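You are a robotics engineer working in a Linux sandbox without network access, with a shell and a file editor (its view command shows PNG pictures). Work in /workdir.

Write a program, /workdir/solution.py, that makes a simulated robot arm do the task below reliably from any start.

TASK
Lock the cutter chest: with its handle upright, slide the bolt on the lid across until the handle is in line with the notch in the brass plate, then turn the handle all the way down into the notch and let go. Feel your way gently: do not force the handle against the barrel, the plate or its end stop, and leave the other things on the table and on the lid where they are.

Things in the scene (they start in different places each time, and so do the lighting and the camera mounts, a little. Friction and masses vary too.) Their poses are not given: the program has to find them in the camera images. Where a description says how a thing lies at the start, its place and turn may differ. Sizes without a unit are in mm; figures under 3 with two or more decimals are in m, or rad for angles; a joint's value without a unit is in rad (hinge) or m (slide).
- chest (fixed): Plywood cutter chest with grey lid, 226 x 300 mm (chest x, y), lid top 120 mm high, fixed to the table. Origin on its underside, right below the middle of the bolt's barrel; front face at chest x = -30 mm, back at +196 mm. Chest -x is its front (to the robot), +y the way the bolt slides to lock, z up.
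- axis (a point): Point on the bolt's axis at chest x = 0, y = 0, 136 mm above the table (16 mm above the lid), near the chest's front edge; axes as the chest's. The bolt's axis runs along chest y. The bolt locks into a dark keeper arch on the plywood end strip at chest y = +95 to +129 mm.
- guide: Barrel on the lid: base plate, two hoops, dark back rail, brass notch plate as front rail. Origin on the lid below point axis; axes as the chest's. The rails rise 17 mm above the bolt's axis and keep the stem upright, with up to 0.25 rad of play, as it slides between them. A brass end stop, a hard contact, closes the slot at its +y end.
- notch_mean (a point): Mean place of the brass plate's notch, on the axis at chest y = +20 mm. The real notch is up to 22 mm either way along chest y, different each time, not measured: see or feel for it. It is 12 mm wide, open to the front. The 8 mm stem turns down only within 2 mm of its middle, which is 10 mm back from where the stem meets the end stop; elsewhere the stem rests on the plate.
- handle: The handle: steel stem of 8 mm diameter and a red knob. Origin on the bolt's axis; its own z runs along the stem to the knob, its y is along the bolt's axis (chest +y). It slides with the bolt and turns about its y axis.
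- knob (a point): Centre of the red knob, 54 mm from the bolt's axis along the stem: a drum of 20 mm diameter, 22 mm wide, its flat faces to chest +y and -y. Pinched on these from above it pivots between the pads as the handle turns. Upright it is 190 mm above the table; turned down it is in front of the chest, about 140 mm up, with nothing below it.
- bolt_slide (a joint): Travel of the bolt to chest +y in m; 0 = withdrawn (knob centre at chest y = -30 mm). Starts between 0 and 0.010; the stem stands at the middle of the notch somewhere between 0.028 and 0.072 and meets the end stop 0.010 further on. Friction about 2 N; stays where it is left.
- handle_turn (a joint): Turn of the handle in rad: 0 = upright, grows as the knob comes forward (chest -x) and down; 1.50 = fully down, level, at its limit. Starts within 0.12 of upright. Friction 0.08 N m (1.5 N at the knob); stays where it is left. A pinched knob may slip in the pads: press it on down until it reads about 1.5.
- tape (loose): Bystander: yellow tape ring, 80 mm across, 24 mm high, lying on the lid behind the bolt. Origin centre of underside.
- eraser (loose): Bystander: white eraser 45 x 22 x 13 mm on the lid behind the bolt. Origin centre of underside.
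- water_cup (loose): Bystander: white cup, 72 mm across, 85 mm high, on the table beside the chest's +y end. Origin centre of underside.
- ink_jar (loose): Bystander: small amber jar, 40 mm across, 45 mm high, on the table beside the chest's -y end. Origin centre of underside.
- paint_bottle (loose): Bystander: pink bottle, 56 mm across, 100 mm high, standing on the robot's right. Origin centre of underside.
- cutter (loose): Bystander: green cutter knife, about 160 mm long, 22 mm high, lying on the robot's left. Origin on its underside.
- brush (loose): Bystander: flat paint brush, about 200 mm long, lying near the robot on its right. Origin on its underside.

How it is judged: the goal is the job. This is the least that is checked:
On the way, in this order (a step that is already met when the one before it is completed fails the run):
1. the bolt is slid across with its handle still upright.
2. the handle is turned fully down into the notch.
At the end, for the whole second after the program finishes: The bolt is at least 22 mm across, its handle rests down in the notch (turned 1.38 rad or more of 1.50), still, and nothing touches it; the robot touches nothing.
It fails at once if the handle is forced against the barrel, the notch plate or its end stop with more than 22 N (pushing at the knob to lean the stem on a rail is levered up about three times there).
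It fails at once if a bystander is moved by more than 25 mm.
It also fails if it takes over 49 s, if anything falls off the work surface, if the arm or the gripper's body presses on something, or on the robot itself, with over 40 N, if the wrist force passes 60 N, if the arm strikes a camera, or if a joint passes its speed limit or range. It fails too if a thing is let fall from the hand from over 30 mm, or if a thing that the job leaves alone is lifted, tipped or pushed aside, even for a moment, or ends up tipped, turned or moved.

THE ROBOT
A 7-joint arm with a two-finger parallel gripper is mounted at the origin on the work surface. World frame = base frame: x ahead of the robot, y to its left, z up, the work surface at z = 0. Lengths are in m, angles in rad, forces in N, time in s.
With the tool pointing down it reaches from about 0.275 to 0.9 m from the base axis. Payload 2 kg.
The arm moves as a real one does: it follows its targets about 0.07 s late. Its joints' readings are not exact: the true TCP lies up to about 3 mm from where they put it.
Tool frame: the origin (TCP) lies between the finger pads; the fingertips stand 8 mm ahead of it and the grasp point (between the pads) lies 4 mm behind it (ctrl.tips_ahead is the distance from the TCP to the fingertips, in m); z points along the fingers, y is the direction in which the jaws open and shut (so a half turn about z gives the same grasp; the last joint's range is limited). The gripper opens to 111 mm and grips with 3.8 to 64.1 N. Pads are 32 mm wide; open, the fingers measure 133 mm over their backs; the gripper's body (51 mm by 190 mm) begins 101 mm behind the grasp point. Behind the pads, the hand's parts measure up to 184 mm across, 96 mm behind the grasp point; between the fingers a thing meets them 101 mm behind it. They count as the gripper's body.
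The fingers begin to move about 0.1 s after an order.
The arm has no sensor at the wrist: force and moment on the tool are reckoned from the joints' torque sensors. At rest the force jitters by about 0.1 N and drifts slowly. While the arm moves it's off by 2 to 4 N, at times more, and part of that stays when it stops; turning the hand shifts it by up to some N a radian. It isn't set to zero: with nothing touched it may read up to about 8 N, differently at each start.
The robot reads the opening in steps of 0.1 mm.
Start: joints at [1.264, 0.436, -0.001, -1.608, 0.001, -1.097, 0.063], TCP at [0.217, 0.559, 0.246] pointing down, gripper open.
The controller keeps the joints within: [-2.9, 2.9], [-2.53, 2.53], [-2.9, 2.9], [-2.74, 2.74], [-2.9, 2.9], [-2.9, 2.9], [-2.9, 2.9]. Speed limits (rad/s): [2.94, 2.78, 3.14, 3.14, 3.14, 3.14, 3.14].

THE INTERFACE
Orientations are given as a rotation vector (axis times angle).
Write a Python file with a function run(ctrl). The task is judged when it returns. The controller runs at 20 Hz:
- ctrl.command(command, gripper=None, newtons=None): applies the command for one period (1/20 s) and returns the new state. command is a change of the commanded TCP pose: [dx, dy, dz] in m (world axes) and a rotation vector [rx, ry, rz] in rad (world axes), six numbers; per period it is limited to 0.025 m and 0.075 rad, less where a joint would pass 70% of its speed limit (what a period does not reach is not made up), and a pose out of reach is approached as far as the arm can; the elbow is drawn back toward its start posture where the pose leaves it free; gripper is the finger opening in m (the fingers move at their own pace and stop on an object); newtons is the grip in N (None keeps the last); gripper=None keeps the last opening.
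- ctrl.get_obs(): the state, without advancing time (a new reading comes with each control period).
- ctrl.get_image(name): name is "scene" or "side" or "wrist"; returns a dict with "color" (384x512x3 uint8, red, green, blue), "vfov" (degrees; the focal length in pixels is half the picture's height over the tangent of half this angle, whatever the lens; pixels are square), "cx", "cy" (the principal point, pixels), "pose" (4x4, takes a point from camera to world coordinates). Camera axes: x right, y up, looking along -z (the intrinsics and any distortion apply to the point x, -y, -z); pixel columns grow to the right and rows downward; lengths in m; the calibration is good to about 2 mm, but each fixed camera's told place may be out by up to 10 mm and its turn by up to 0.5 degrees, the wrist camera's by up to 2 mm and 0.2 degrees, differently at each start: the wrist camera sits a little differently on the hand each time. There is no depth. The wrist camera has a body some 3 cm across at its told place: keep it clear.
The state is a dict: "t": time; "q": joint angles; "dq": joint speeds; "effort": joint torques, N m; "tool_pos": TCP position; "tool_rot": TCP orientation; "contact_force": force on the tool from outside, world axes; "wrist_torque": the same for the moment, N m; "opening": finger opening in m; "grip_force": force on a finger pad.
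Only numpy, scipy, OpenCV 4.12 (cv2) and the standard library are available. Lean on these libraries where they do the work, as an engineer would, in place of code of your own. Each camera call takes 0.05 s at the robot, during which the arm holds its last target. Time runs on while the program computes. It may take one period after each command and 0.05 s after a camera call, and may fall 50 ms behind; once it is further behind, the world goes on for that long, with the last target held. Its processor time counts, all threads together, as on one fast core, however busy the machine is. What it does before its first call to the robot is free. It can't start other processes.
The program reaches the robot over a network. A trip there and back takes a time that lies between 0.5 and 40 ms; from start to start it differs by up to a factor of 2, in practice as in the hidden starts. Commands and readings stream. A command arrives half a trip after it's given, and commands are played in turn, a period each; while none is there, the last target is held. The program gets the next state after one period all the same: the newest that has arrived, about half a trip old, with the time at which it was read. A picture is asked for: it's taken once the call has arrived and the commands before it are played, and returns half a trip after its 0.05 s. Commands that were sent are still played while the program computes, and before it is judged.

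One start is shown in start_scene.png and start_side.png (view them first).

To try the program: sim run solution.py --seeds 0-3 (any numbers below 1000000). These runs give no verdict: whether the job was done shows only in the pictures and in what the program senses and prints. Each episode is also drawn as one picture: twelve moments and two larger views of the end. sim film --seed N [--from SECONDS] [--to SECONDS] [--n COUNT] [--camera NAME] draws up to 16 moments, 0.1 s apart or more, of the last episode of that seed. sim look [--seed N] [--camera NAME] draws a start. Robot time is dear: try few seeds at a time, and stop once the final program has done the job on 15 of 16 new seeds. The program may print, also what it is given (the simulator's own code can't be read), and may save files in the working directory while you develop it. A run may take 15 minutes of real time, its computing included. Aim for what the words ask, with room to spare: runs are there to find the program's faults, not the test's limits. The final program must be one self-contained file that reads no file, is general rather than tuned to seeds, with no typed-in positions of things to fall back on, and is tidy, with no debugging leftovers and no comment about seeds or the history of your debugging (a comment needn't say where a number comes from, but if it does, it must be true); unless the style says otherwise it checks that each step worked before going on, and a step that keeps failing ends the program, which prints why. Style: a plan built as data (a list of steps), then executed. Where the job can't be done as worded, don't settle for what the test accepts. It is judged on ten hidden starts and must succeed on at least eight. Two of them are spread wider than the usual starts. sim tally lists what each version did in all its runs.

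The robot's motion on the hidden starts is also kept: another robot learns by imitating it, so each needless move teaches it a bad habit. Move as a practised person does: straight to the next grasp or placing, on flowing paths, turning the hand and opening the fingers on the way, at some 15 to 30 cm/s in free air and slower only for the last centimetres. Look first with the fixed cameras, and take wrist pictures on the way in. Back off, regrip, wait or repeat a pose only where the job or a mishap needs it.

View /workdir/start_scene.png

View /workdir/start_side.png

```bash
cd /workdir; ls -la; sim --help; sim run --help; sim look --help; nproc; python3 -V
```

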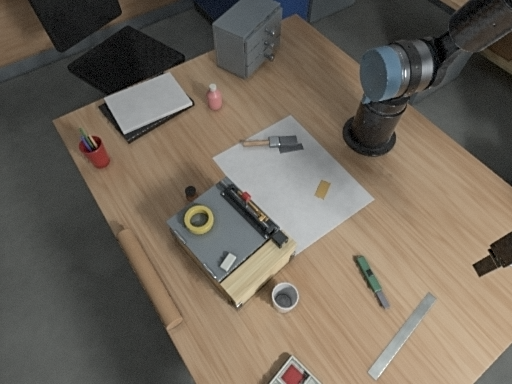

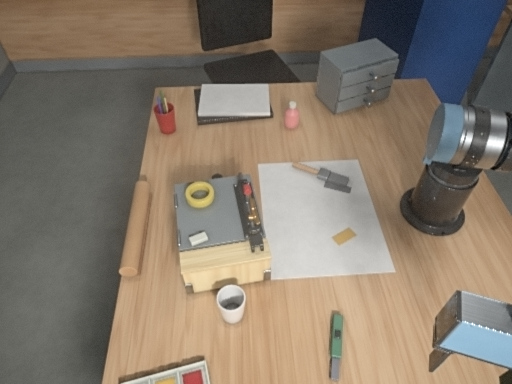

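```text
total 540
drwxr-xr-x  3 agent agent   4096 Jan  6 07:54 .
drwxr-xr-x 23 root  root    4096 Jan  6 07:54 ..
drwxr-xr-x  2 agent agent   4096 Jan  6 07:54 pics
-rw-r--r--  1 agent agent 287347 Jan  1  1970 start_scene.png
-rw-r--r--  1 agent agent 249610 Jan  1  1970 start_side.png
usage: sim [-h] {run,look,film,tally} ...

positional arguments:
  {run,look,film,tally}

options:
  -h, --help            show this help message and exit
usage: sim run [-h] [--seeds SEEDS] [--film] program

positional arguments:
  program

options:
  -h, --help     show this help message and exit
  --seeds SEEDS
  --film
usage: sim look [-h] [--seed SEED] [--camera CAMERA]

options:
  -h, --help       show this help message and exit
  --seed SEED
  --camera CAMERA
4
Python 3.13.15
```

```bash
cd /workdir; mkdir -p d; cat > e0.py <<'E'
import numpy as np, pickle, time, os
def run(ctrl):
    o=ctrl.get_obs(); print(o, ctrl.tips_ahead, [a for a in dir(ctrl) if a[0]!='_'])
    d={n:ctrl.get_image(n) for n in('scene','side','wrist')}
    for n in d: print(n,{k:v for k,v in d[n].items() if k!='color'})
    d['obs']=o
    pickle.dump(d,open('d/s%d.pkl'%len(os.listdir('d')),'wb'))
E
sim run e0.py --seeds 0-7 | head -80; ls d pics
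```

```text
seed 0: ran (1.51 s)
  peaks (forces smoothed over 0.04 s; joint_speed as a share of its limit): {'wrist_N': 0.03, 'joint_speed': 0.0}
  printed:
    {'t': 0.0, 'q': array([ 1.26439699e+00,  4.36299417e-01, -1.12721371e-03, -1.60822904e+00,
            7.23325065e-04, -1.09712897e+00,  6.30051335e-02]), 'dq': array([-9.43777590e-04, -4.21172406e-04, -6.73952572e-04, -1.56183197e-04,
           -9.63586995e-05,  1.56972124e-03,  4.13646248e-04]), 'effort': array([  0.7481009 , -47.67360256,  -1.82242706,  15.40664231,
            -0.41394396,  -0.99030654,  -0.17158695]), 'tool_pos': array([0.21730388, 0.55925171, 0.24645231]), 'tool_rot': array([-2.59275651e+00, -1.77387678e+00,  2.41587980e-04]), 'contact_force': array([ 2.18695564,  2.96394476, -4.88554604]), 'wrist_torque': array([ 0.35981881, -0.55733964, -0.17844087]), 'grip_force': 0.0, 'opening': 0.11114199999999999} 0.008 ['MotionError', 'command', 'get_image', 'get_obs', 'tips_ahead']
    scene {'vfov': 58.095131726869525, 'cx': 256.54881399942946, 'cy': 190.29944551040924, 'pose': array([[-0.840418  , -0.46821255,  0.27290033,  0.82113977],
           [ 0.54184528, -0.735312  ,  0.40708717,  0.42314304],
           [ 0.01006357,  0.48999314,  0.8716682 ,  1.03028998],
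           [ 0.        ,  0.        ,  0.        ,  1.        ]])}
    side {'vfov': 51.535744336472305, 'cx': 261.43763993690584, 'cy': 192.78371637479802, 'pose': array([[-0.99909211, -0.01570072,  0.03960362,  0.60064514],
           [ 0.03862529, -0.72602701,  0.68658056,  0.76946749],
           [ 0.01797349,  0.68748692,  0.72597431,  0.95394652],
           [ 0.        ,  0.        ,  0.        ,  1.        ]])}
    wrist {'vfov': 63.26890084724217, 'cx': 257.8818648375523, 'cy': 195.50259749789166, 'pose': array([[ 9.32129682e-01,  3.51695882e-01,  8.62801450e-02,
             2.36424795e-01],
           [-3.62124553e-01,  9.05452286e-01,  2.21409047e-01,
             6.33380493e-01],
           [-2.53904475e-04, -2.37626103e-01,  9.71356665e-01,
             4.34369136e-01],
           [ 0.00000000e+00,  0.00000000e+00,  0.00000000e+00,
             1.00000000e+00]])}
seed 1: ran (1.53 s)
  peaks (forces smoothed over 0.04 s; joint_speed as a share of its limit): {'wrist_N': 0.03, 'joint_speed': 0.0}
  printed:
    {'t': 0.0, 'q': array([ 1.26440037e+00,  4.36302513e-01, -1.13192478e-03, -1.60823241e+00,
            7.24279341e-04, -1.09712003e+00,  6.29984564e-02]), 'dq': array([-8.02895759e-04, -6.33829991e-05,  1.16412452e-03,  6.77266802e-04,
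            2.45752129e-05,  8.38434549e-04,  6.89659432e-04]), 'effort': array([  1.05621105, -45.1809849 ,  -0.9583318 ,  17.07444386,
            -0.79793733,   0.68054755,  -0.19665634]), 'tool_pos': array([0.21730443, 0.55925223, 0.2464494 ]), 'tool_rot': array([-2.59275125e+00, -1.77388336e+00,  2.37408929e-04]), 'contact_force': array([ 0.09896967, -3.70927886, -1.28364625]), 'wrist_torque': array([-0.17486943,  0.05745997, -0.19812635]), 'grip_force': 0.0, 'opening': 0.11114199999999999} 0.008 ['MotionError', 'command', 'get_image', 'get_obs', 'tips_ahead']
    scene {'vfov': 58.095131726869525, 'cx': 256.54881399942946, 'cy': 190.29944551040924, 'pose': array([[-0.81924291, -0.50011129,  0.28058825,  0.82566365],
           [ 0.57342957, -0.71822972,  0.39411242,  0.40289767],
           [ 0.00442675,  0.4837714 ,  0.8751832 ,  0.98808456],
           [ 0.        ,  0.        ,  0.        ,  1.        ]])}
    side {'vfov': 51.535744336472305, 'cx': 261.43763993690584, 'cy': 192.78371637479802, 'pose': array([[-0.99702538, -0.06451862,  0.04216331,  0.60032343],
           [ 0.07589008, -0.72627538,  0.68320185,  0.7833806 ],
           [-0.01345707,  0.68436936,  0.72901131,  0.96884557],
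           [ 0.        ,  0.        ,  0.        ,  1.        ]])}
    wrist {'vfov': 63.26890084724217, 'cx': 257.8818648375523, 'cy': 195.50259749789166, 'pose': array([[ 9.32129636e-01,  3.51696129e-01,  8.62796316e-02,
             2.36423178e-01],
           [-3.62124671e-01,  9.05452658e-01,  2.21407331e-01,
             6.33382101e-01],
           [-2.54020407e-04, -2.37624318e-01,  9.71357102e-01,
             4.34369944e-01],
           [ 0.00000000e+00,  0.00000000e+00,  0.00000000e+00,
             1.00000000e+00]])}
seed 2: ran (1.53 s)
  peaks (forces smoothed over 0.04 s; joint_speed as a share of its limit): {'wrist_N': 0.03, 'joint_speed': 0.0}
  printed:
    {'t': 0.0, 'q': array([ 1.26440492e+00,  4.36302628e-01, -1.12975212e-03, -1.60822936e+00,
            7.20604035e-04, -1.09711732e+00,  6.30007077e-02]), 'dq': array([ 6.20203460e-04,  3.21008066e-04,  7.01288471e-04, -8.58543248e-04,
           -9.43553031e-05,  3.46855551e-04,  3.91852546e-04]), 'effort': array([ 9.81740412e-02, -4.72030334e+01, -2.29604192e+00,  1.70469213e+01,
           -1.24508908e+00,  1.48140745e-02, -5.33269532e-02]), 'tool_pos': array([0.21730267, 0.55925603, 0.24645052]), 'tool_rot': array([-2.59274465e+00, -1.77389015e+00,  2.28152650e-04]), 'contact_force': array([-0.17459356, -0.68693735, -4.42781021]), 'wrist_torque': array([ 0.18654627,  0.29635294, -0.05488549]), 'grip_force': 0.0, 'opening': 0.11114199999999999} 0.008 ['MotionError', 'command', 'get_image', 'get_obs', 'tips_ahead']
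    scene {'vfov': 58.095131726869525, 'cx': 256.54881399942946, 'cy': 190.29944551040924, 'pose': array([[-0.83130851, -0.48421028,  0.27288562,  0.8391663 ],
           [ 0.55570635, -0.71454195,  0.4249944 ,  0.43252288],
           [-0.01079844,  0.50494574,  0.86308354,  1.01209336],
           [ 0.        ,  0.        ,  0.        ,  1.        ]])}
    side {'vfov': 51.535744336472305, 'cx': 261.43763993690584, 'cy': 192.78371637479802, 'pose': array([[-9.99648209e-01, -1.96931053e-02,  1.77662513e-02,
             5.97703480e-01],
           [ 2.65196684e-02, -7.31882026e-01,  6.80915124e-01,
             7.89776033e-01],
           [-4.06533234e-04,  6.81146740e-01,  7.32146811e-01,
             9.91309691e-01],
           [ 0.00000000e+00,  0.00000000e+00,  0.00000000e+00,
             1.00000000e+00]])}
    wrist {'vfov': 63.26890084724217, 'cx': 257.8818648375523, 'cy': 195.50259749789166, 'pose': array([[ 9.32129613e-01,  3.51696093e-01,  8.62800254e-02,
             2.36417537e-01],
           [-3.62124730e-01,  9.05452490e-01,  2.21407922e-01,
             6.33383314e-01],
           [-2.54162586e-04, -2.37625012e-01,  9.71356932e-01,
             4.34368051e-01],
           [ 0.00000000e+00,  0.00000000e+00,  0.00000000e+00,
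             1.00000000e+00]])}
seed 3: ran (1.51 s)
  peaks (forces smoothed over 0.04 s; joint_speed as a share of its limit): {'wrist_N': 0.03, 'joint_speed': 0.0}
  printed:
    {'t': 0.0, 'q': array([ 1.26440164e+00,  4.36302021e-01, -1.13312616e-03, -1.60822974e+00,
            7.28825923e-04, -1.09712181e+00,  6.30017729e-02]), 'dq': array([ 1.17313952e-04,  5.11149546e-04, -6.61925976e-05, -6.34229830e-04,
           -5.61110993e-04, -4.79046067e-04,  2.66215778e-04]), 'effort': array([ 8.47618891e-01, -4.40006333e+01, -1.35061336e+00,  1.42756401e+01,
           -3.84507460e-01, -2.57700549e-01, -3.88020684e-02]), 'tool_pos': array([0.21730321, 0.5592533 , 0.24645056]), 'tool_rot': array([-2.59275287e+00, -1.77387456e+00,  2.39127269e-04]), 'contact_force': array([1.66765801, 0.58068517, 1.30304232]), 'wrist_torque': array([ 0.07945363, -0.13990646, -0.04762957]), 'grip_force': 0.0, 'opening': 0.11114199999999999} 0.008 ['MotionError', 'command', 'get_image', 'get_obs', 'tips_ahead']
d:
s0.pkl
s1.pkl
s2.pkl
s3.pkl
s4.pkl
s5.pkl
s6.pkl
s7.pkl

pics:
```

```bash
cd /workdir; cat > v.py <<'E'
import pickle,cv2,numpy as np
D=[pickle.load(open(f'd/s{i}.pkl','rb')) for i in range(8)]
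for n,(x0,y0) in (('scene',(130,130)),('side',(120,120))):
    t=[cv2.resize(d[n]['color'][y0:y0+200,x0:x0+200,::-1],None,fx=2.4,fy=2.4,interpolation=cv2.INTER_CUBIC) for d in D]
    cv2.imwrite(n+'.png',np.vstack([np.hstack(t[:4]),np.hstack(t[4:])]))
cv2.imwrite('w.png',D[0]['wrist']['color'][...,::-1])
from scipy.spatial.transform import Rotation as R
o=D[0]['obs'];Rt=R.from_rotvec(o['tool_rot']).as_matrix();print(Rt)
P=D[0]['wrist']['pose'];print(Rt.T@P[:3,:3],Rt.T@(P[:3,3]-o['tool_pos']))
E
python3 v.py
```

View /workdir/scene.png

View /workdir/side.png

View /workdir/w.png

```text
[[ 3.62320094e-01  9.32053709e-01 -1.80102469e-04]
 [ 9.32053724e-01 -3.62320101e-01 -6.36648232e-06]
 [-7.11886481e-05 -1.65558472e-04 -9.99999984e-01]]
[[ 2.09793539e-04  9.71373576e-01  2.37557007e-01]
 [ 9.99999974e-01 -2.24771571e-04  3.59645482e-05]
 [ 8.83310735e-05  2.37556994e-01 -9.71373598e-01]] [ 0.07600571 -0.00906898 -0.18792267]
```

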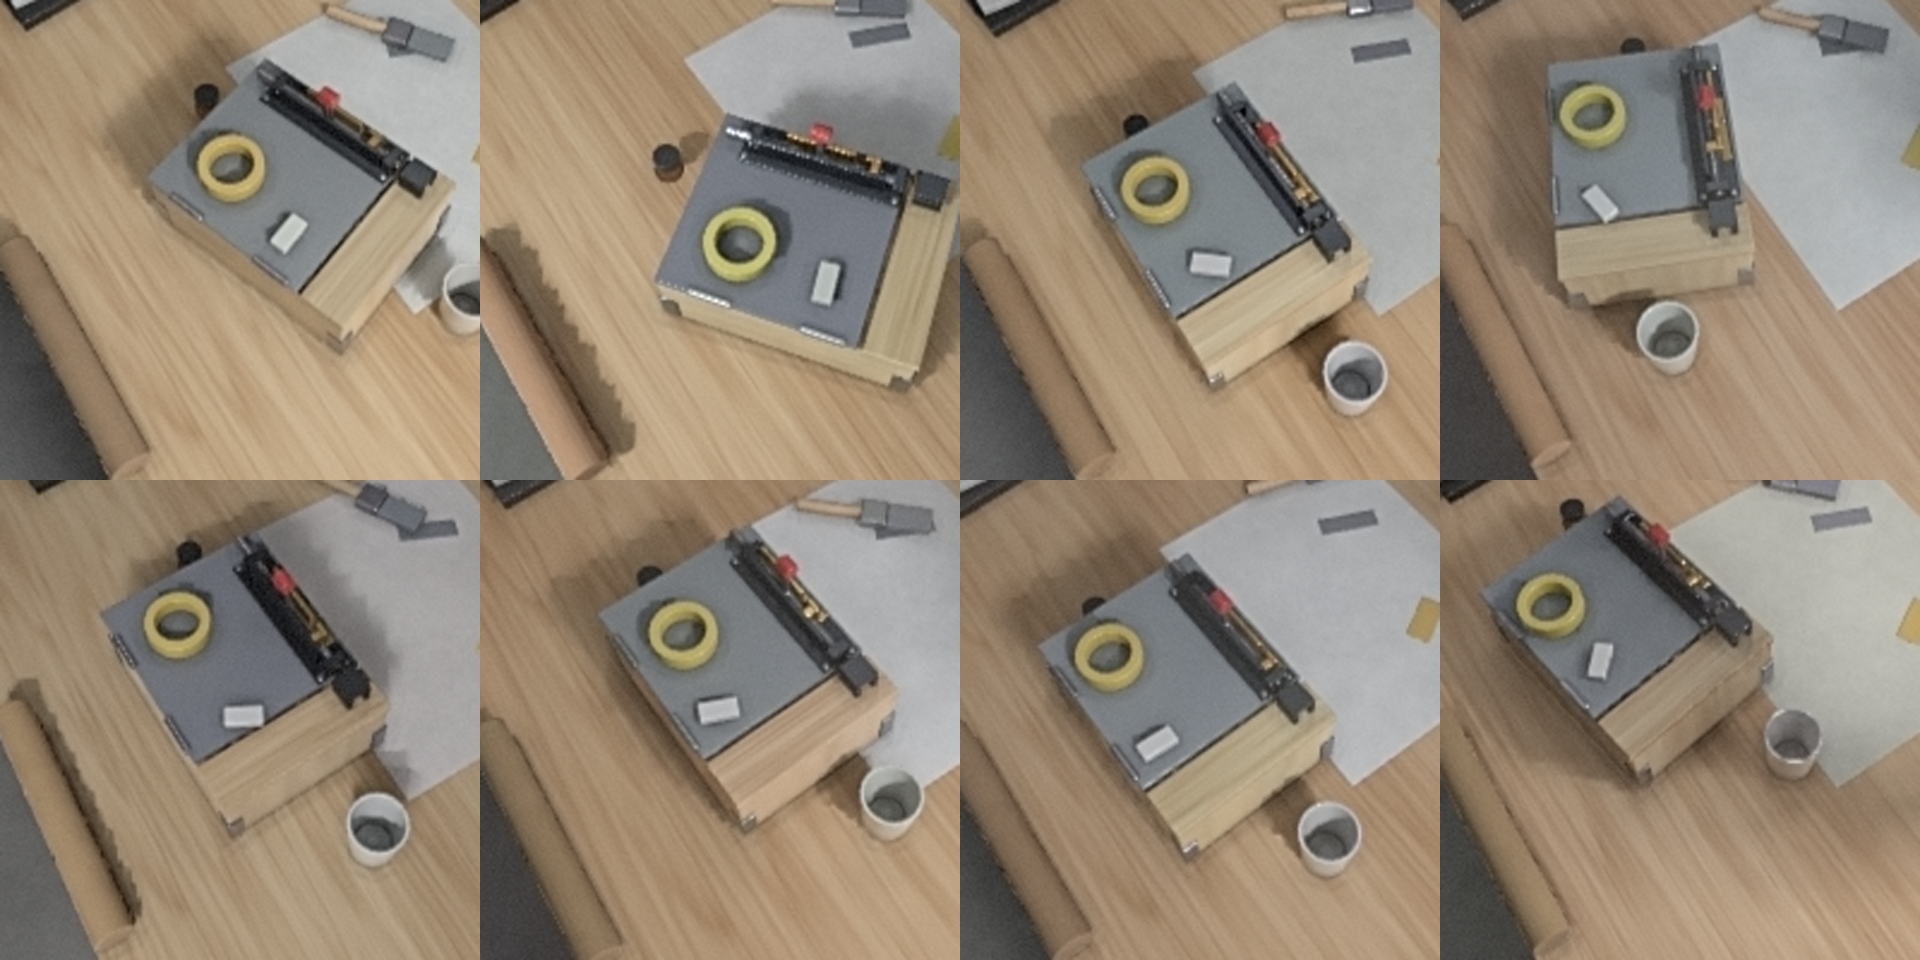

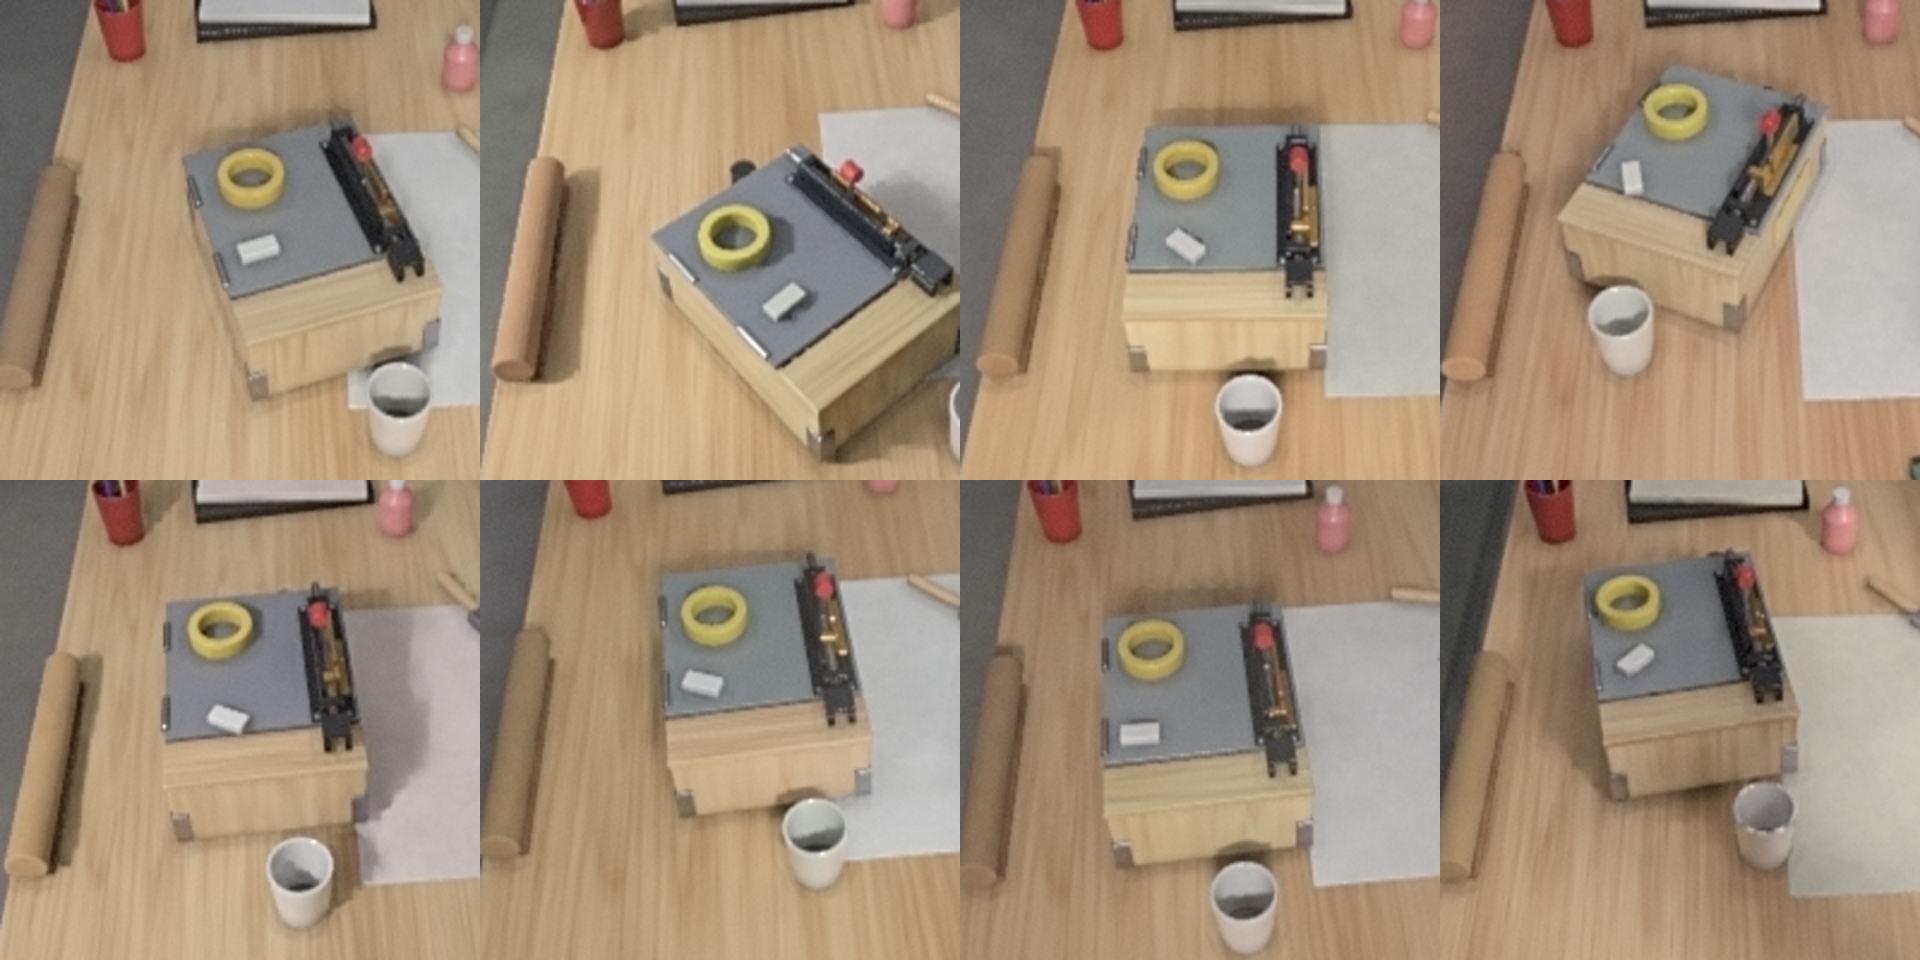

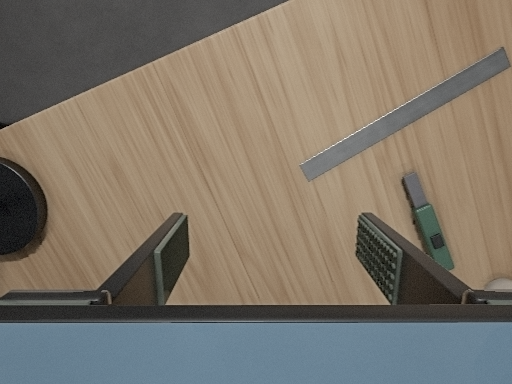

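```bash
cd /workdir; cat > vis.py <<'E'
import numpy as np, cv2
def K(im):
    f=im['color'].shape[0]/2/np.tan(np.radians(im['vfov'])/2); return f
def project(im,P):
    T=im['pose']; c=(np.asarray(P)-T[:3,3])@T[:3,:3]; f=K(im)
    return np.stack([im['cx']+f*c[...,0]/-c[...,2], im['cy']-f*c[...,1]/-c[...,2]],-1)
def ray(im,uv):
    f=K(im); T=im['pose']; return T[:3,:3]@np.array([(uv[0]-im['cx'])/f,-(uv[1]-im['cy'])/f,-1])
def onplane(im,uv,z):
    d=ray(im,uv); o=im['pose'][:3,3]; return o+d*(z-o[2])/d[2]
def reds(im):
    c=im['color'].astype(float); m=((c[...,0]>1.8*c[...,1])&(c[...,0]>1.7*c[...,2])&(c[...,0]>70)).astype(np.uint8)
    n,l,s,ce=cv2.connectedComponentsWithStats(m)
    return [(ce[i],s[i,4]) for i in range(1,n) if s[i,4]>8]
def rect(im,c,yaw,z,xs,ys):
    X,Y=np.meshgrid(xs,ys,indexing='ij'); co,si=np.cos(yaw),np.sin(yaw)
    P=np.stack([c[0]+co*X-si*Y,c[1]+si*X+co*Y,0*X+z],-1); uv=project(im,P).astype(np.float32)
    return cv2.remap(im['color'],uv[...,0],uv[...,1],cv2.INTER_CUBIC)
E
cat > v.py <<'E'
import pickle
from vis import *
D=[pickle.load(open(f'd/s{i}.pkl','rb')) for i in range(8)]
rows=[]
for d in D:
    A=[(onplane(d['scene'],u,.19),a) for u,a in reds(d['scene'])];B=[(onplane(d['side'],u,.19),a) for u,a in reds(d['side'])]
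    L=sorted([(np.linalg.norm(a[0]-b[0]),a[0],b[0],a[1],b[1]) for a in A for b in B],key=lambda t:t[0])
    print(L[0],L[1][0])
    rows.append([rect(d[n],L[0][1+i],0,.12,np.arange(.28,-.12,-.001),np.arange(.26,-.2,-.001)) for i,n in enumerate(('scene','side'))])
cv2.imwrite('o.png',np.vstack([np.hstack([r[i] for r in rows[j:j+4]]) for j in (0,4) for i in (0,1)])[...,::-1])
E
python3 v.py
```

View /workdir/o.png

```text
(np.float64(0.007065475337783326), array([ 0.5215815 , -0.01694498,  0.19      ]), array([ 0.51838521, -0.02324615,  0.19      ]), np.int32(30), np.int32(38)) 0.06902554995971297
(np.float64(0.007473592901095984), array([0.52469677, 0.05064656, 0.19      ]), array([0.51727616, 0.05153483, 0.19      ]), np.int32(17), np.int32(20)) 0.06287676227899522
(np.float64(0.013554781149618295), array([0.56708873, 0.01545942, 0.19      ]), array([0.58057284, 0.01684179, 0.19      ]), np.int32(30), np.int32(43)) 0.053127620023567405
(np.float64(0.0690591778787243), array([ 0.85208471, -0.3111942 ,  0.19      ]), array([ 0.82136373, -0.24934445,  0.19      ]), np.int32(223), np.int32(395)) 0.13880569719401667
(np.float64(0.008737897294796551), array([ 0.57224188, -0.05073584,  0.19      ]), array([ 0.57119844, -0.04206047,  0.19      ]), np.int32(41), np.int32(50)) 0.07539014800388459
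(np.float64(0.010381745035129883), array([ 0.52284012, -0.04636176,  0.19      ]), array([ 0.53322135, -0.04625859,  0.19      ]), np.int32(26), np.int32(34)) 0.053528987851385726
(np.float64(0.009796788940778553), array([ 0.57173178, -0.01511654,  0.19      ]), array([ 0.57862407, -0.00815425,  0.19      ]), np.int32(15), np.int32(37)) 0.06943795674603526
(np.float64(0.00871069496610386), array([ 0.58634466, -0.12582931,  0.19      ]), array([ 0.57894901, -0.12122707,  0.19      ]), np.int32(26), np.int32(39)) 0.0753307508678376
```

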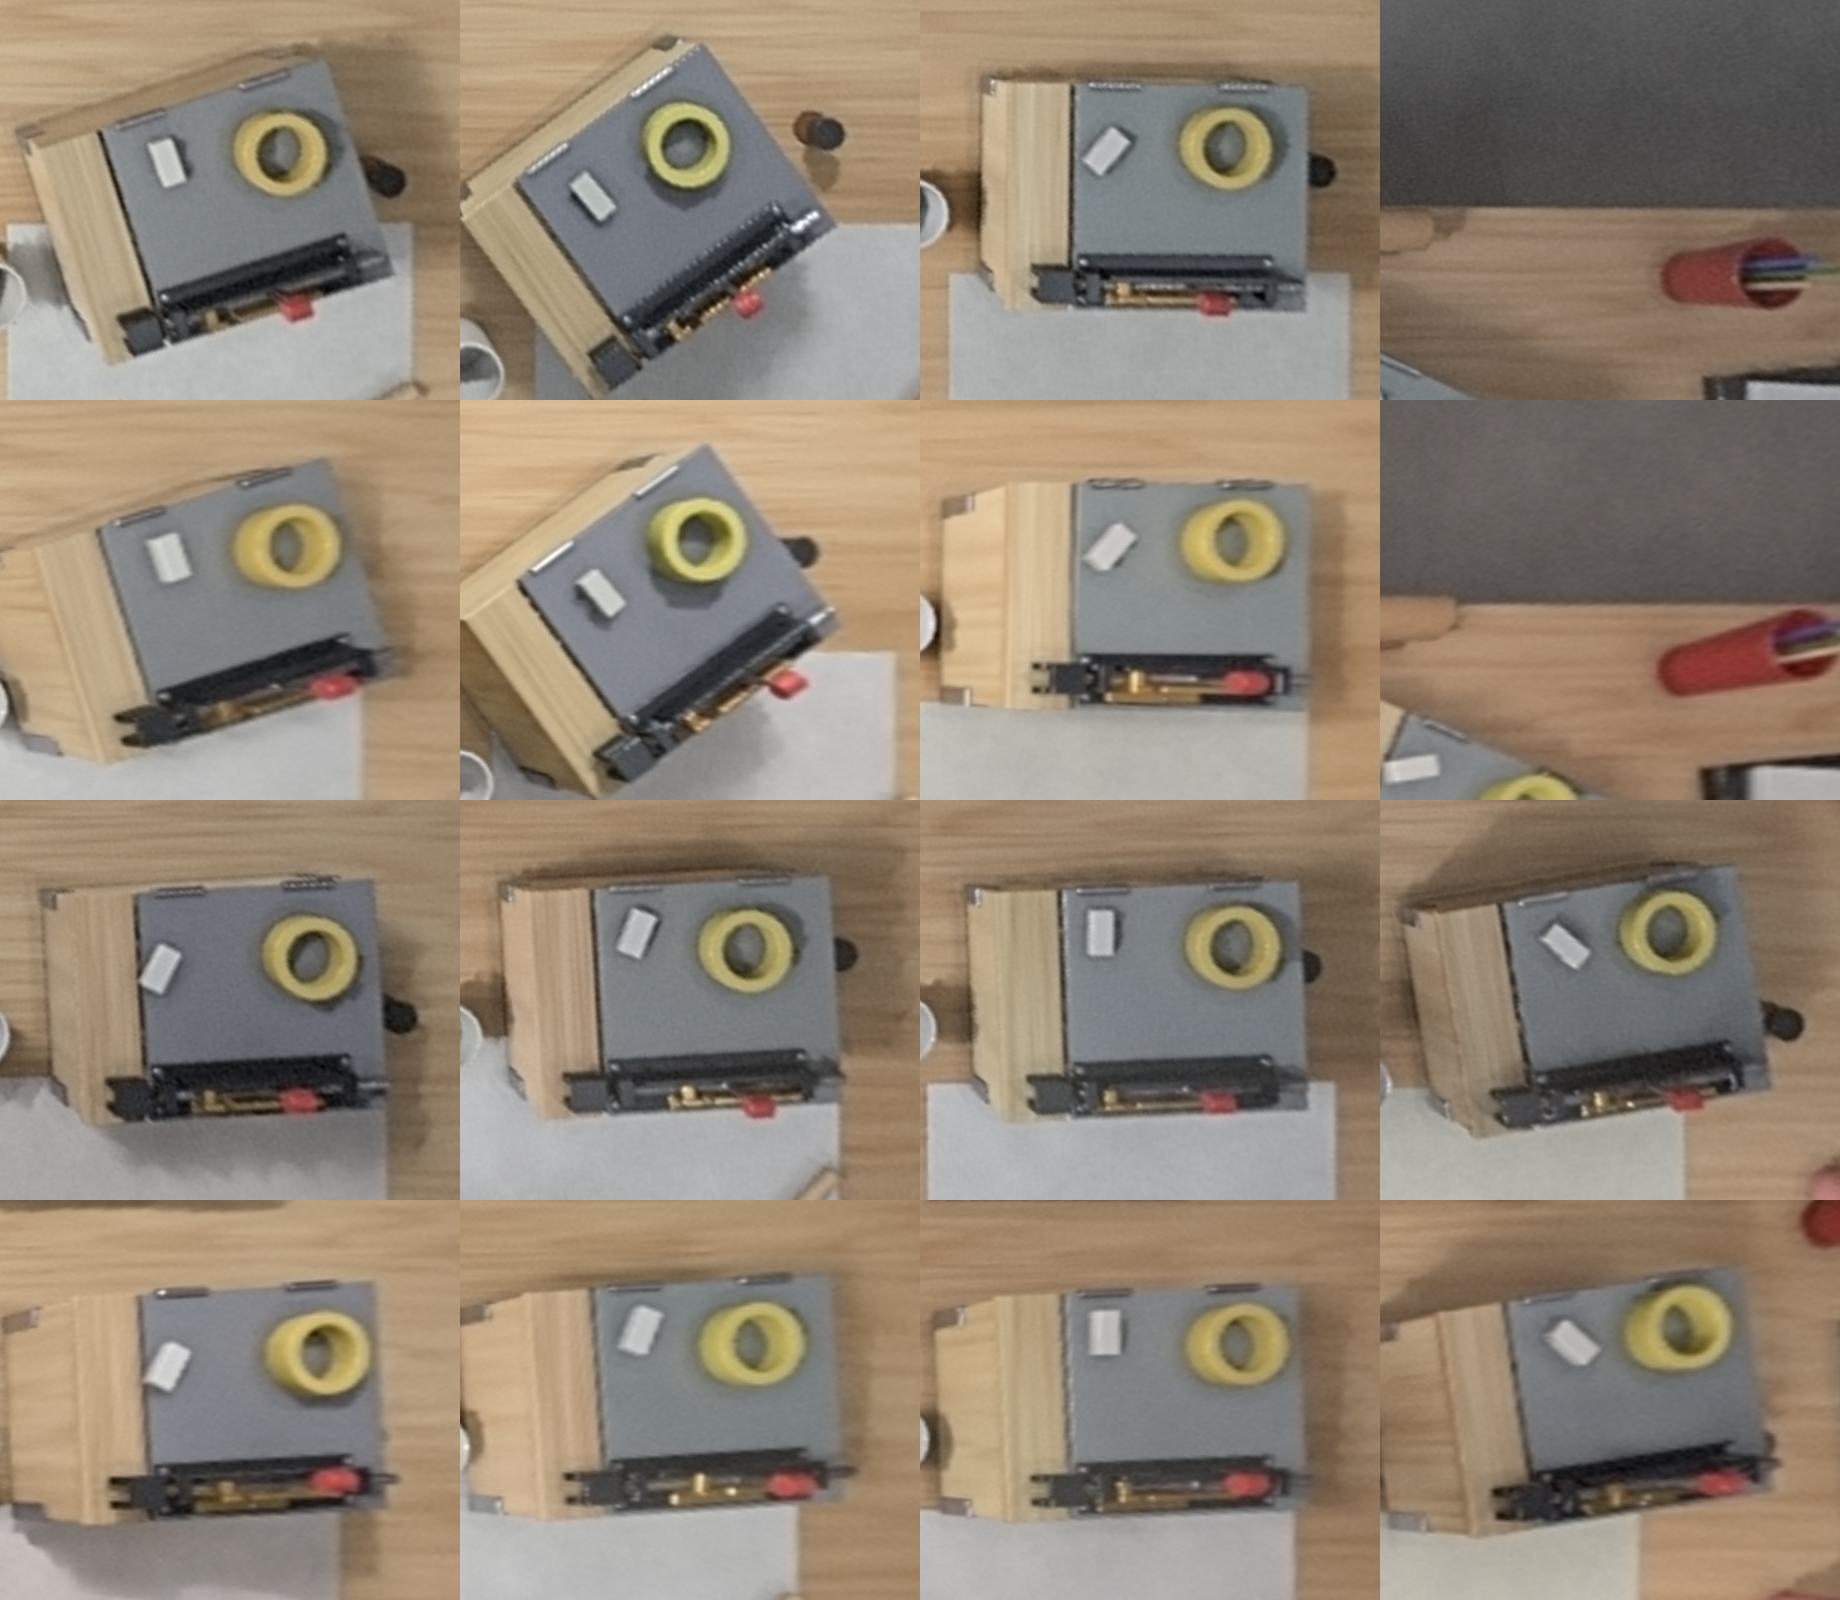

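```bash
cd /workdir; cat >> vis.py <<'E'
def red_mask(c):
    h=cv2.cvtColor(c,cv2.COLOR_RGB2HSV)
    return (((h[...,0]<=5)|(h[...,0]>=170))&(h[...,1]>95)&(h[...,2]>60)).astype(np.uint8)
def reds(im):
    n,l,s,ce=cv2.connectedComponentsWithStats(red_mask(im['color']))
    return [(ce[i],s[i,4]) for i in range(1,n) if 10<s[i,4]<200]
def box(x0,x1,y0,y1,z,st=.012):
    X,Y=np.meshgrid(np.arange(x0,x1+1e-9,st),np.arange(y0,y1+1e-9,st)); return np.c_[X.ravel(),Y.ravel(),np.full(X.size,z)]
def coarse(ims):
    out=[]
    grey=box(.04,.19,-.13,.08,.12); wood=box(.03,.19,.105,.145,.12); dark=np.r_[box(.012,.02,-.09,.08,.135,.008),box(-.008,.008,.1,.125,.145,.008)]
    for im in ims:
        c=cv2.GaussianBlur(im['color'],(0,0),1).astype(np.float32); v=c.mean(2); warm=(c[...,0]-c[...,2])/(v+1)
        maps=[((warm<.15)&(v>65)),warm>.25,v<65]
        for uv,a in reds(im):
            k=onplane(im,uv,.19)
            for yaw in np.radians(np.arange(-90,90,1.)):
                R=np.array([[np.cos(yaw),-np.sin(yaw),0],[np.sin(yaw),np.cos(yaw),0],[0,0,1]]);o=k-R@[0,-.025,.19]
                s=0
                for m,p in zip(maps,(grey,wood,dark)):
                    u=np.clip(np.rint(project(im,p@R.T+o)).astype(int),0,[511,383]); s+=m[u[:,1],u[:,0]].mean()
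                out.append((s,k,yaw,a))
    return out
E
cat > v.py <<'E'
import pickle
from vis import *
D=[pickle.load(open(f'd/s{i}.pkl','rb')) for i in range(8)]
for d in D:
  for n in('scene','side'):
    o=coarse([d[n]]); b=max(o,key=lambda t:t[0]); print(n,b[0].round(2),b[1].round(3),np.degrees(b[2]).round(),b[3],max([t[0] for t in o if t[1] is not b[1]]+[0]))
E
python3 v.py
cat vis.py > e1.py; cat >> e1.py <<'E'
import pickle,os
from scipy.spatial.transform import Rotation as Ro
def run(ctrl):
    o=ctrl.get_obs(); ims=[ctrl.get_image(n) for n in('scene','side')]
    b=[max(coarse([im]),key=lambda t:t[0]) for im in ims]
    k=(b[0][1]+b[1][1])/2; yaw=(b[0][2]+b[1][2])/2
    Rc=Ro.from_euler('z',yaw); Rt=Rc*Ro.from_euler('x',np.pi)
    p=o['tool_pos'].copy(); r=Ro.from_rotvec(o['tool_rot'])
    out=dict(k=k,yaw=yaw,ims=ims,w=[],log=[])
    for off,n in (([-.05,.03,.12],60),([-.06,.03,.06],15),([0,.0,.06],15),([0,0,.03],12)):
        g=k+Rc.apply(off); dp=g-p; dr=(Rt*r.inv()).as_rotvec(); s=np.linspace(0,1,n+1); s=3*s*s-2*s**3
        for ds in np.diff(s):
            o=ctrl.command(np.r_[dp*ds,dr*ds],gripper=.06); out['log'].append(o)
        p=g;r=Rt
        for i in range(6): o=ctrl.command(np.zeros(6)); out['log'].append(o)
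        print(g-o['tool_pos'],o['contact_force'],o['q'])
        out['w'].append((ctrl.get_image('wrist'),o))
    pickle.dump(out,open('d/w%d.pkl'%len([f for f in os.listdir('d') if f[0]=='w']),'wb'))
E
sim run e1.py --seeds 0-3
cat > v.py <<'E'
import pickle
from vis import *
D=[pickle.load(open(f'd/w{i}.pkl','rb')) for i in range(4)]
cv2.imwrite('o.png',np.vstack([np.hstack([w[0]['color'] for w in d['w']]) for d in D])[...,::-1])
E
python3 v.py
```

View /workdir/o.png

```text
scene 2.59 [ 0.523 -0.016  0.19 ] 18.0 54 1.188034188034188
side 2.73 [ 0.519 -0.021  0.19 ] 20.0 64 1.3846153846153846
scene 2.62 [0.528 0.055 0.19 ] 36.0 46 1.6684981684981686
side 2.62 [0.52  0.052 0.19 ] 36.0 46 1.6282051282051282
scene 2.09 [0.568 0.017 0.19 ] -4.0 55 1.1752136752136753
side 2.62 [0.58  0.018 0.19 ] -1.0 94 1.064102564102564
scene 1.69 [ 0.833 -0.381  0.19 ] 32.0 18 1.6298840048840049
side 2.45 [ 0.566 -0.038  0.19 ] -23.0 74 1.4273504273504274
scene 2.79 [ 0.574 -0.051  0.19 ] 2.0 74 1.188034188034188
side 2.58 [ 0.572 -0.044  0.19 ] 9.0 89 1.3205128205128205
scene 2.59 [ 0.523 -0.044  0.19 ] 4.0 48 1.6556776556776558
side 2.54 [ 0.534 -0.046  0.19 ] 1.0 84 0
scene 2.53 [ 0.572 -0.015  0.19 ] 3.0 39 0
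side 2.35 [ 0.578 -0.008  0.19 ] 3.0 88 0
scene 2.64 [ 0.588 -0.125  0.19 ] 5.0 54 1.137973137973138
side 2.75 [ 0.578 -0.121  0.19 ] 9.0 74 0.8762210012210012
seed 0: ran (8.02 s)
  peaks (forces smoothed over 0.04 s; joint_speed as a share of its limit): {'wrist_N': 0.89, 'joint_speed': 0.27}
  printed:
    [-8.17127786e-05 -1.52713226e-03 -2.33135439e-04] [ 7.95501671 -2.50020845 -5.72724587] [-0.09361244  0.57156495 -0.21448759 -1.25860732  0.11929185 -1.3243164
     -0.38468347]
    [-3.55516740e-04  9.19428395e-05  4.31551613e-04] [ 8.0887097  -2.03600288 -5.54471312] [-0.14137598  0.57335425 -0.13437759 -1.39175635  0.07835285 -1.18198333
     -0.36283054]
    [-0.00025167 -0.0003138  -0.00036639] [ 7.51149886 -2.50182899 -5.45843377] [-0.22121789  0.67153487 -0.03144376 -1.20013499  0.02027474 -1.26972025
     -0.33085032]
    [-9.97780574e-05  3.10462387e-05  8.51430831e-04] [ 8.15827704 -1.90470004 -5.13060021] [-0.23986133  0.68593291  0.00218306 -1.24758474 -0.00160089 -1.2090644
     -0.31612709]
seed 1: ran (8.2 s, 0.12 s of it while the program computed)
  peaks (forces smoothed over 0.04 s; joint_speed as a share of its limit): {'wrist_N': 0.83, 'joint_speed': 0.15}
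  printed:
    [-0.00034901 -0.00110251  0.00010925] [-2.32839639 -3.27665102 -1.40946502] [ 0.44452364  0.22064985 -0.30583882 -1.77790296  0.07250809 -1.15394094
     -0.51392155]
    [-0.00039604 -0.00035798  0.00013277] [-3.37383121 -4.24930001 -1.8722252 ] [ 0.38086965  0.24976976 -0.24515592 -1.89678897  0.07163169 -1.00334304
     -0.52393388]
    [-0.00013912 -0.00030965 -0.00026351] [-2.94124362 -4.61815213 -0.81275266] [ 0.30158267  0.34517177 -0.16585649 -1.75544654  0.06487575 -1.04588435
     -0.51568416]
    [-1.87666828e-04 -5.57070537e-05  4.08207629e-04] [-1.8259674  -3.56728124 -1.02104661] [ 0.27650393  0.37083976 -0.13436701 -1.79928176  0.05851051 -0.97591457
     -0.51004538]
seed 2: ran (8.08 s)
  peaks (forces smoothed over 0.04 s; joint_speed as a share of its limit): {'wrist_N': 0.81, 'joint_speed': 0.16}
  printed:
    [-8.84175651e-05 -1.13005670e-03  7.08145078e-05] [-1.34211868 -2.72050806 -4.48185848] [ 0.40191569  0.33139121 -0.30704833 -1.63814072  0.10645872 -1.18898047
      0.11278142]
    [-4.20906828e-04 -1.06479093e-05  2.04995926e-04] [-0.77046568 -1.65596098 -2.71213817] [ 0.34797092  0.34760155 -0.22990511 -1.7627834   0.08968188 -1.04161497
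      0.1296941 ]
    [-0.00016121 -0.00090387 -0.00013044] [-2.88300303 -2.13992951 -3.71310816] [ 0.2084716   0.42378461 -0.1536315  -1.63678141  0.07115431 -1.0865457
      0.07690809]
    [-1.65202307e-04  1.00773097e-05  5.05583630e-04] [-2.01817995 -2.77645327 -4.58244958] [ 0.18024974  0.44479141 -0.11610756 -1.68176666  0.05822503 -1.01920875
      0.08837127]
seed 3: ran (8.02 s)
  peaks (forces smoothed over 0.04 s; joint_speed as a share of its limit): {'wrist_N': 0.84, 'joint_speed': 0.17}
  printed:
    [-3.71084208e-04 -1.08460064e-03  3.26260227e-05] [ 1.88182027 -1.74549752 -0.28315405] [ 0.37283701  0.22484214 -0.35741204 -1.77892869  0.08582676 -1.15285333
     -0.34473415]
    [-4.23262498e-04 -2.68619684e-04  7.98483675e-05] [ 0.9657968  -1.31198131  0.99976068] [ 0.29947882  0.24901092 -0.28060056 -1.90203935  0.08141449 -1.00132238
     -0.34856525]
    [-0.00015101 -0.0005529  -0.00030066] [ 2.27065037 -1.0314144  -0.36127807] [ 0.18933428  0.34271661 -0.19499987 -1.76293016  0.07585094 -1.04284808
     -0.36522297]
    [-1.82309427e-04 -1.08447051e-05  3.58337265e-04] [ 2.2278298  -0.33212279  1.39891781] [ 0.15808833  0.36685822 -0.15622733 -1.8082349   0.06732085 -0.97220357
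     -0.35757875]
seed 0 drawn, picture: /workdir/pics/film_12_0.png
seed 1 drawn, picture: /workdir/pics/film_12_1.png
seed 2 drawn, picture: /workdir/pics/film_12_2.png
seed 3 drawn, picture: /workdir/pics/film_12_3.png
4 run
```

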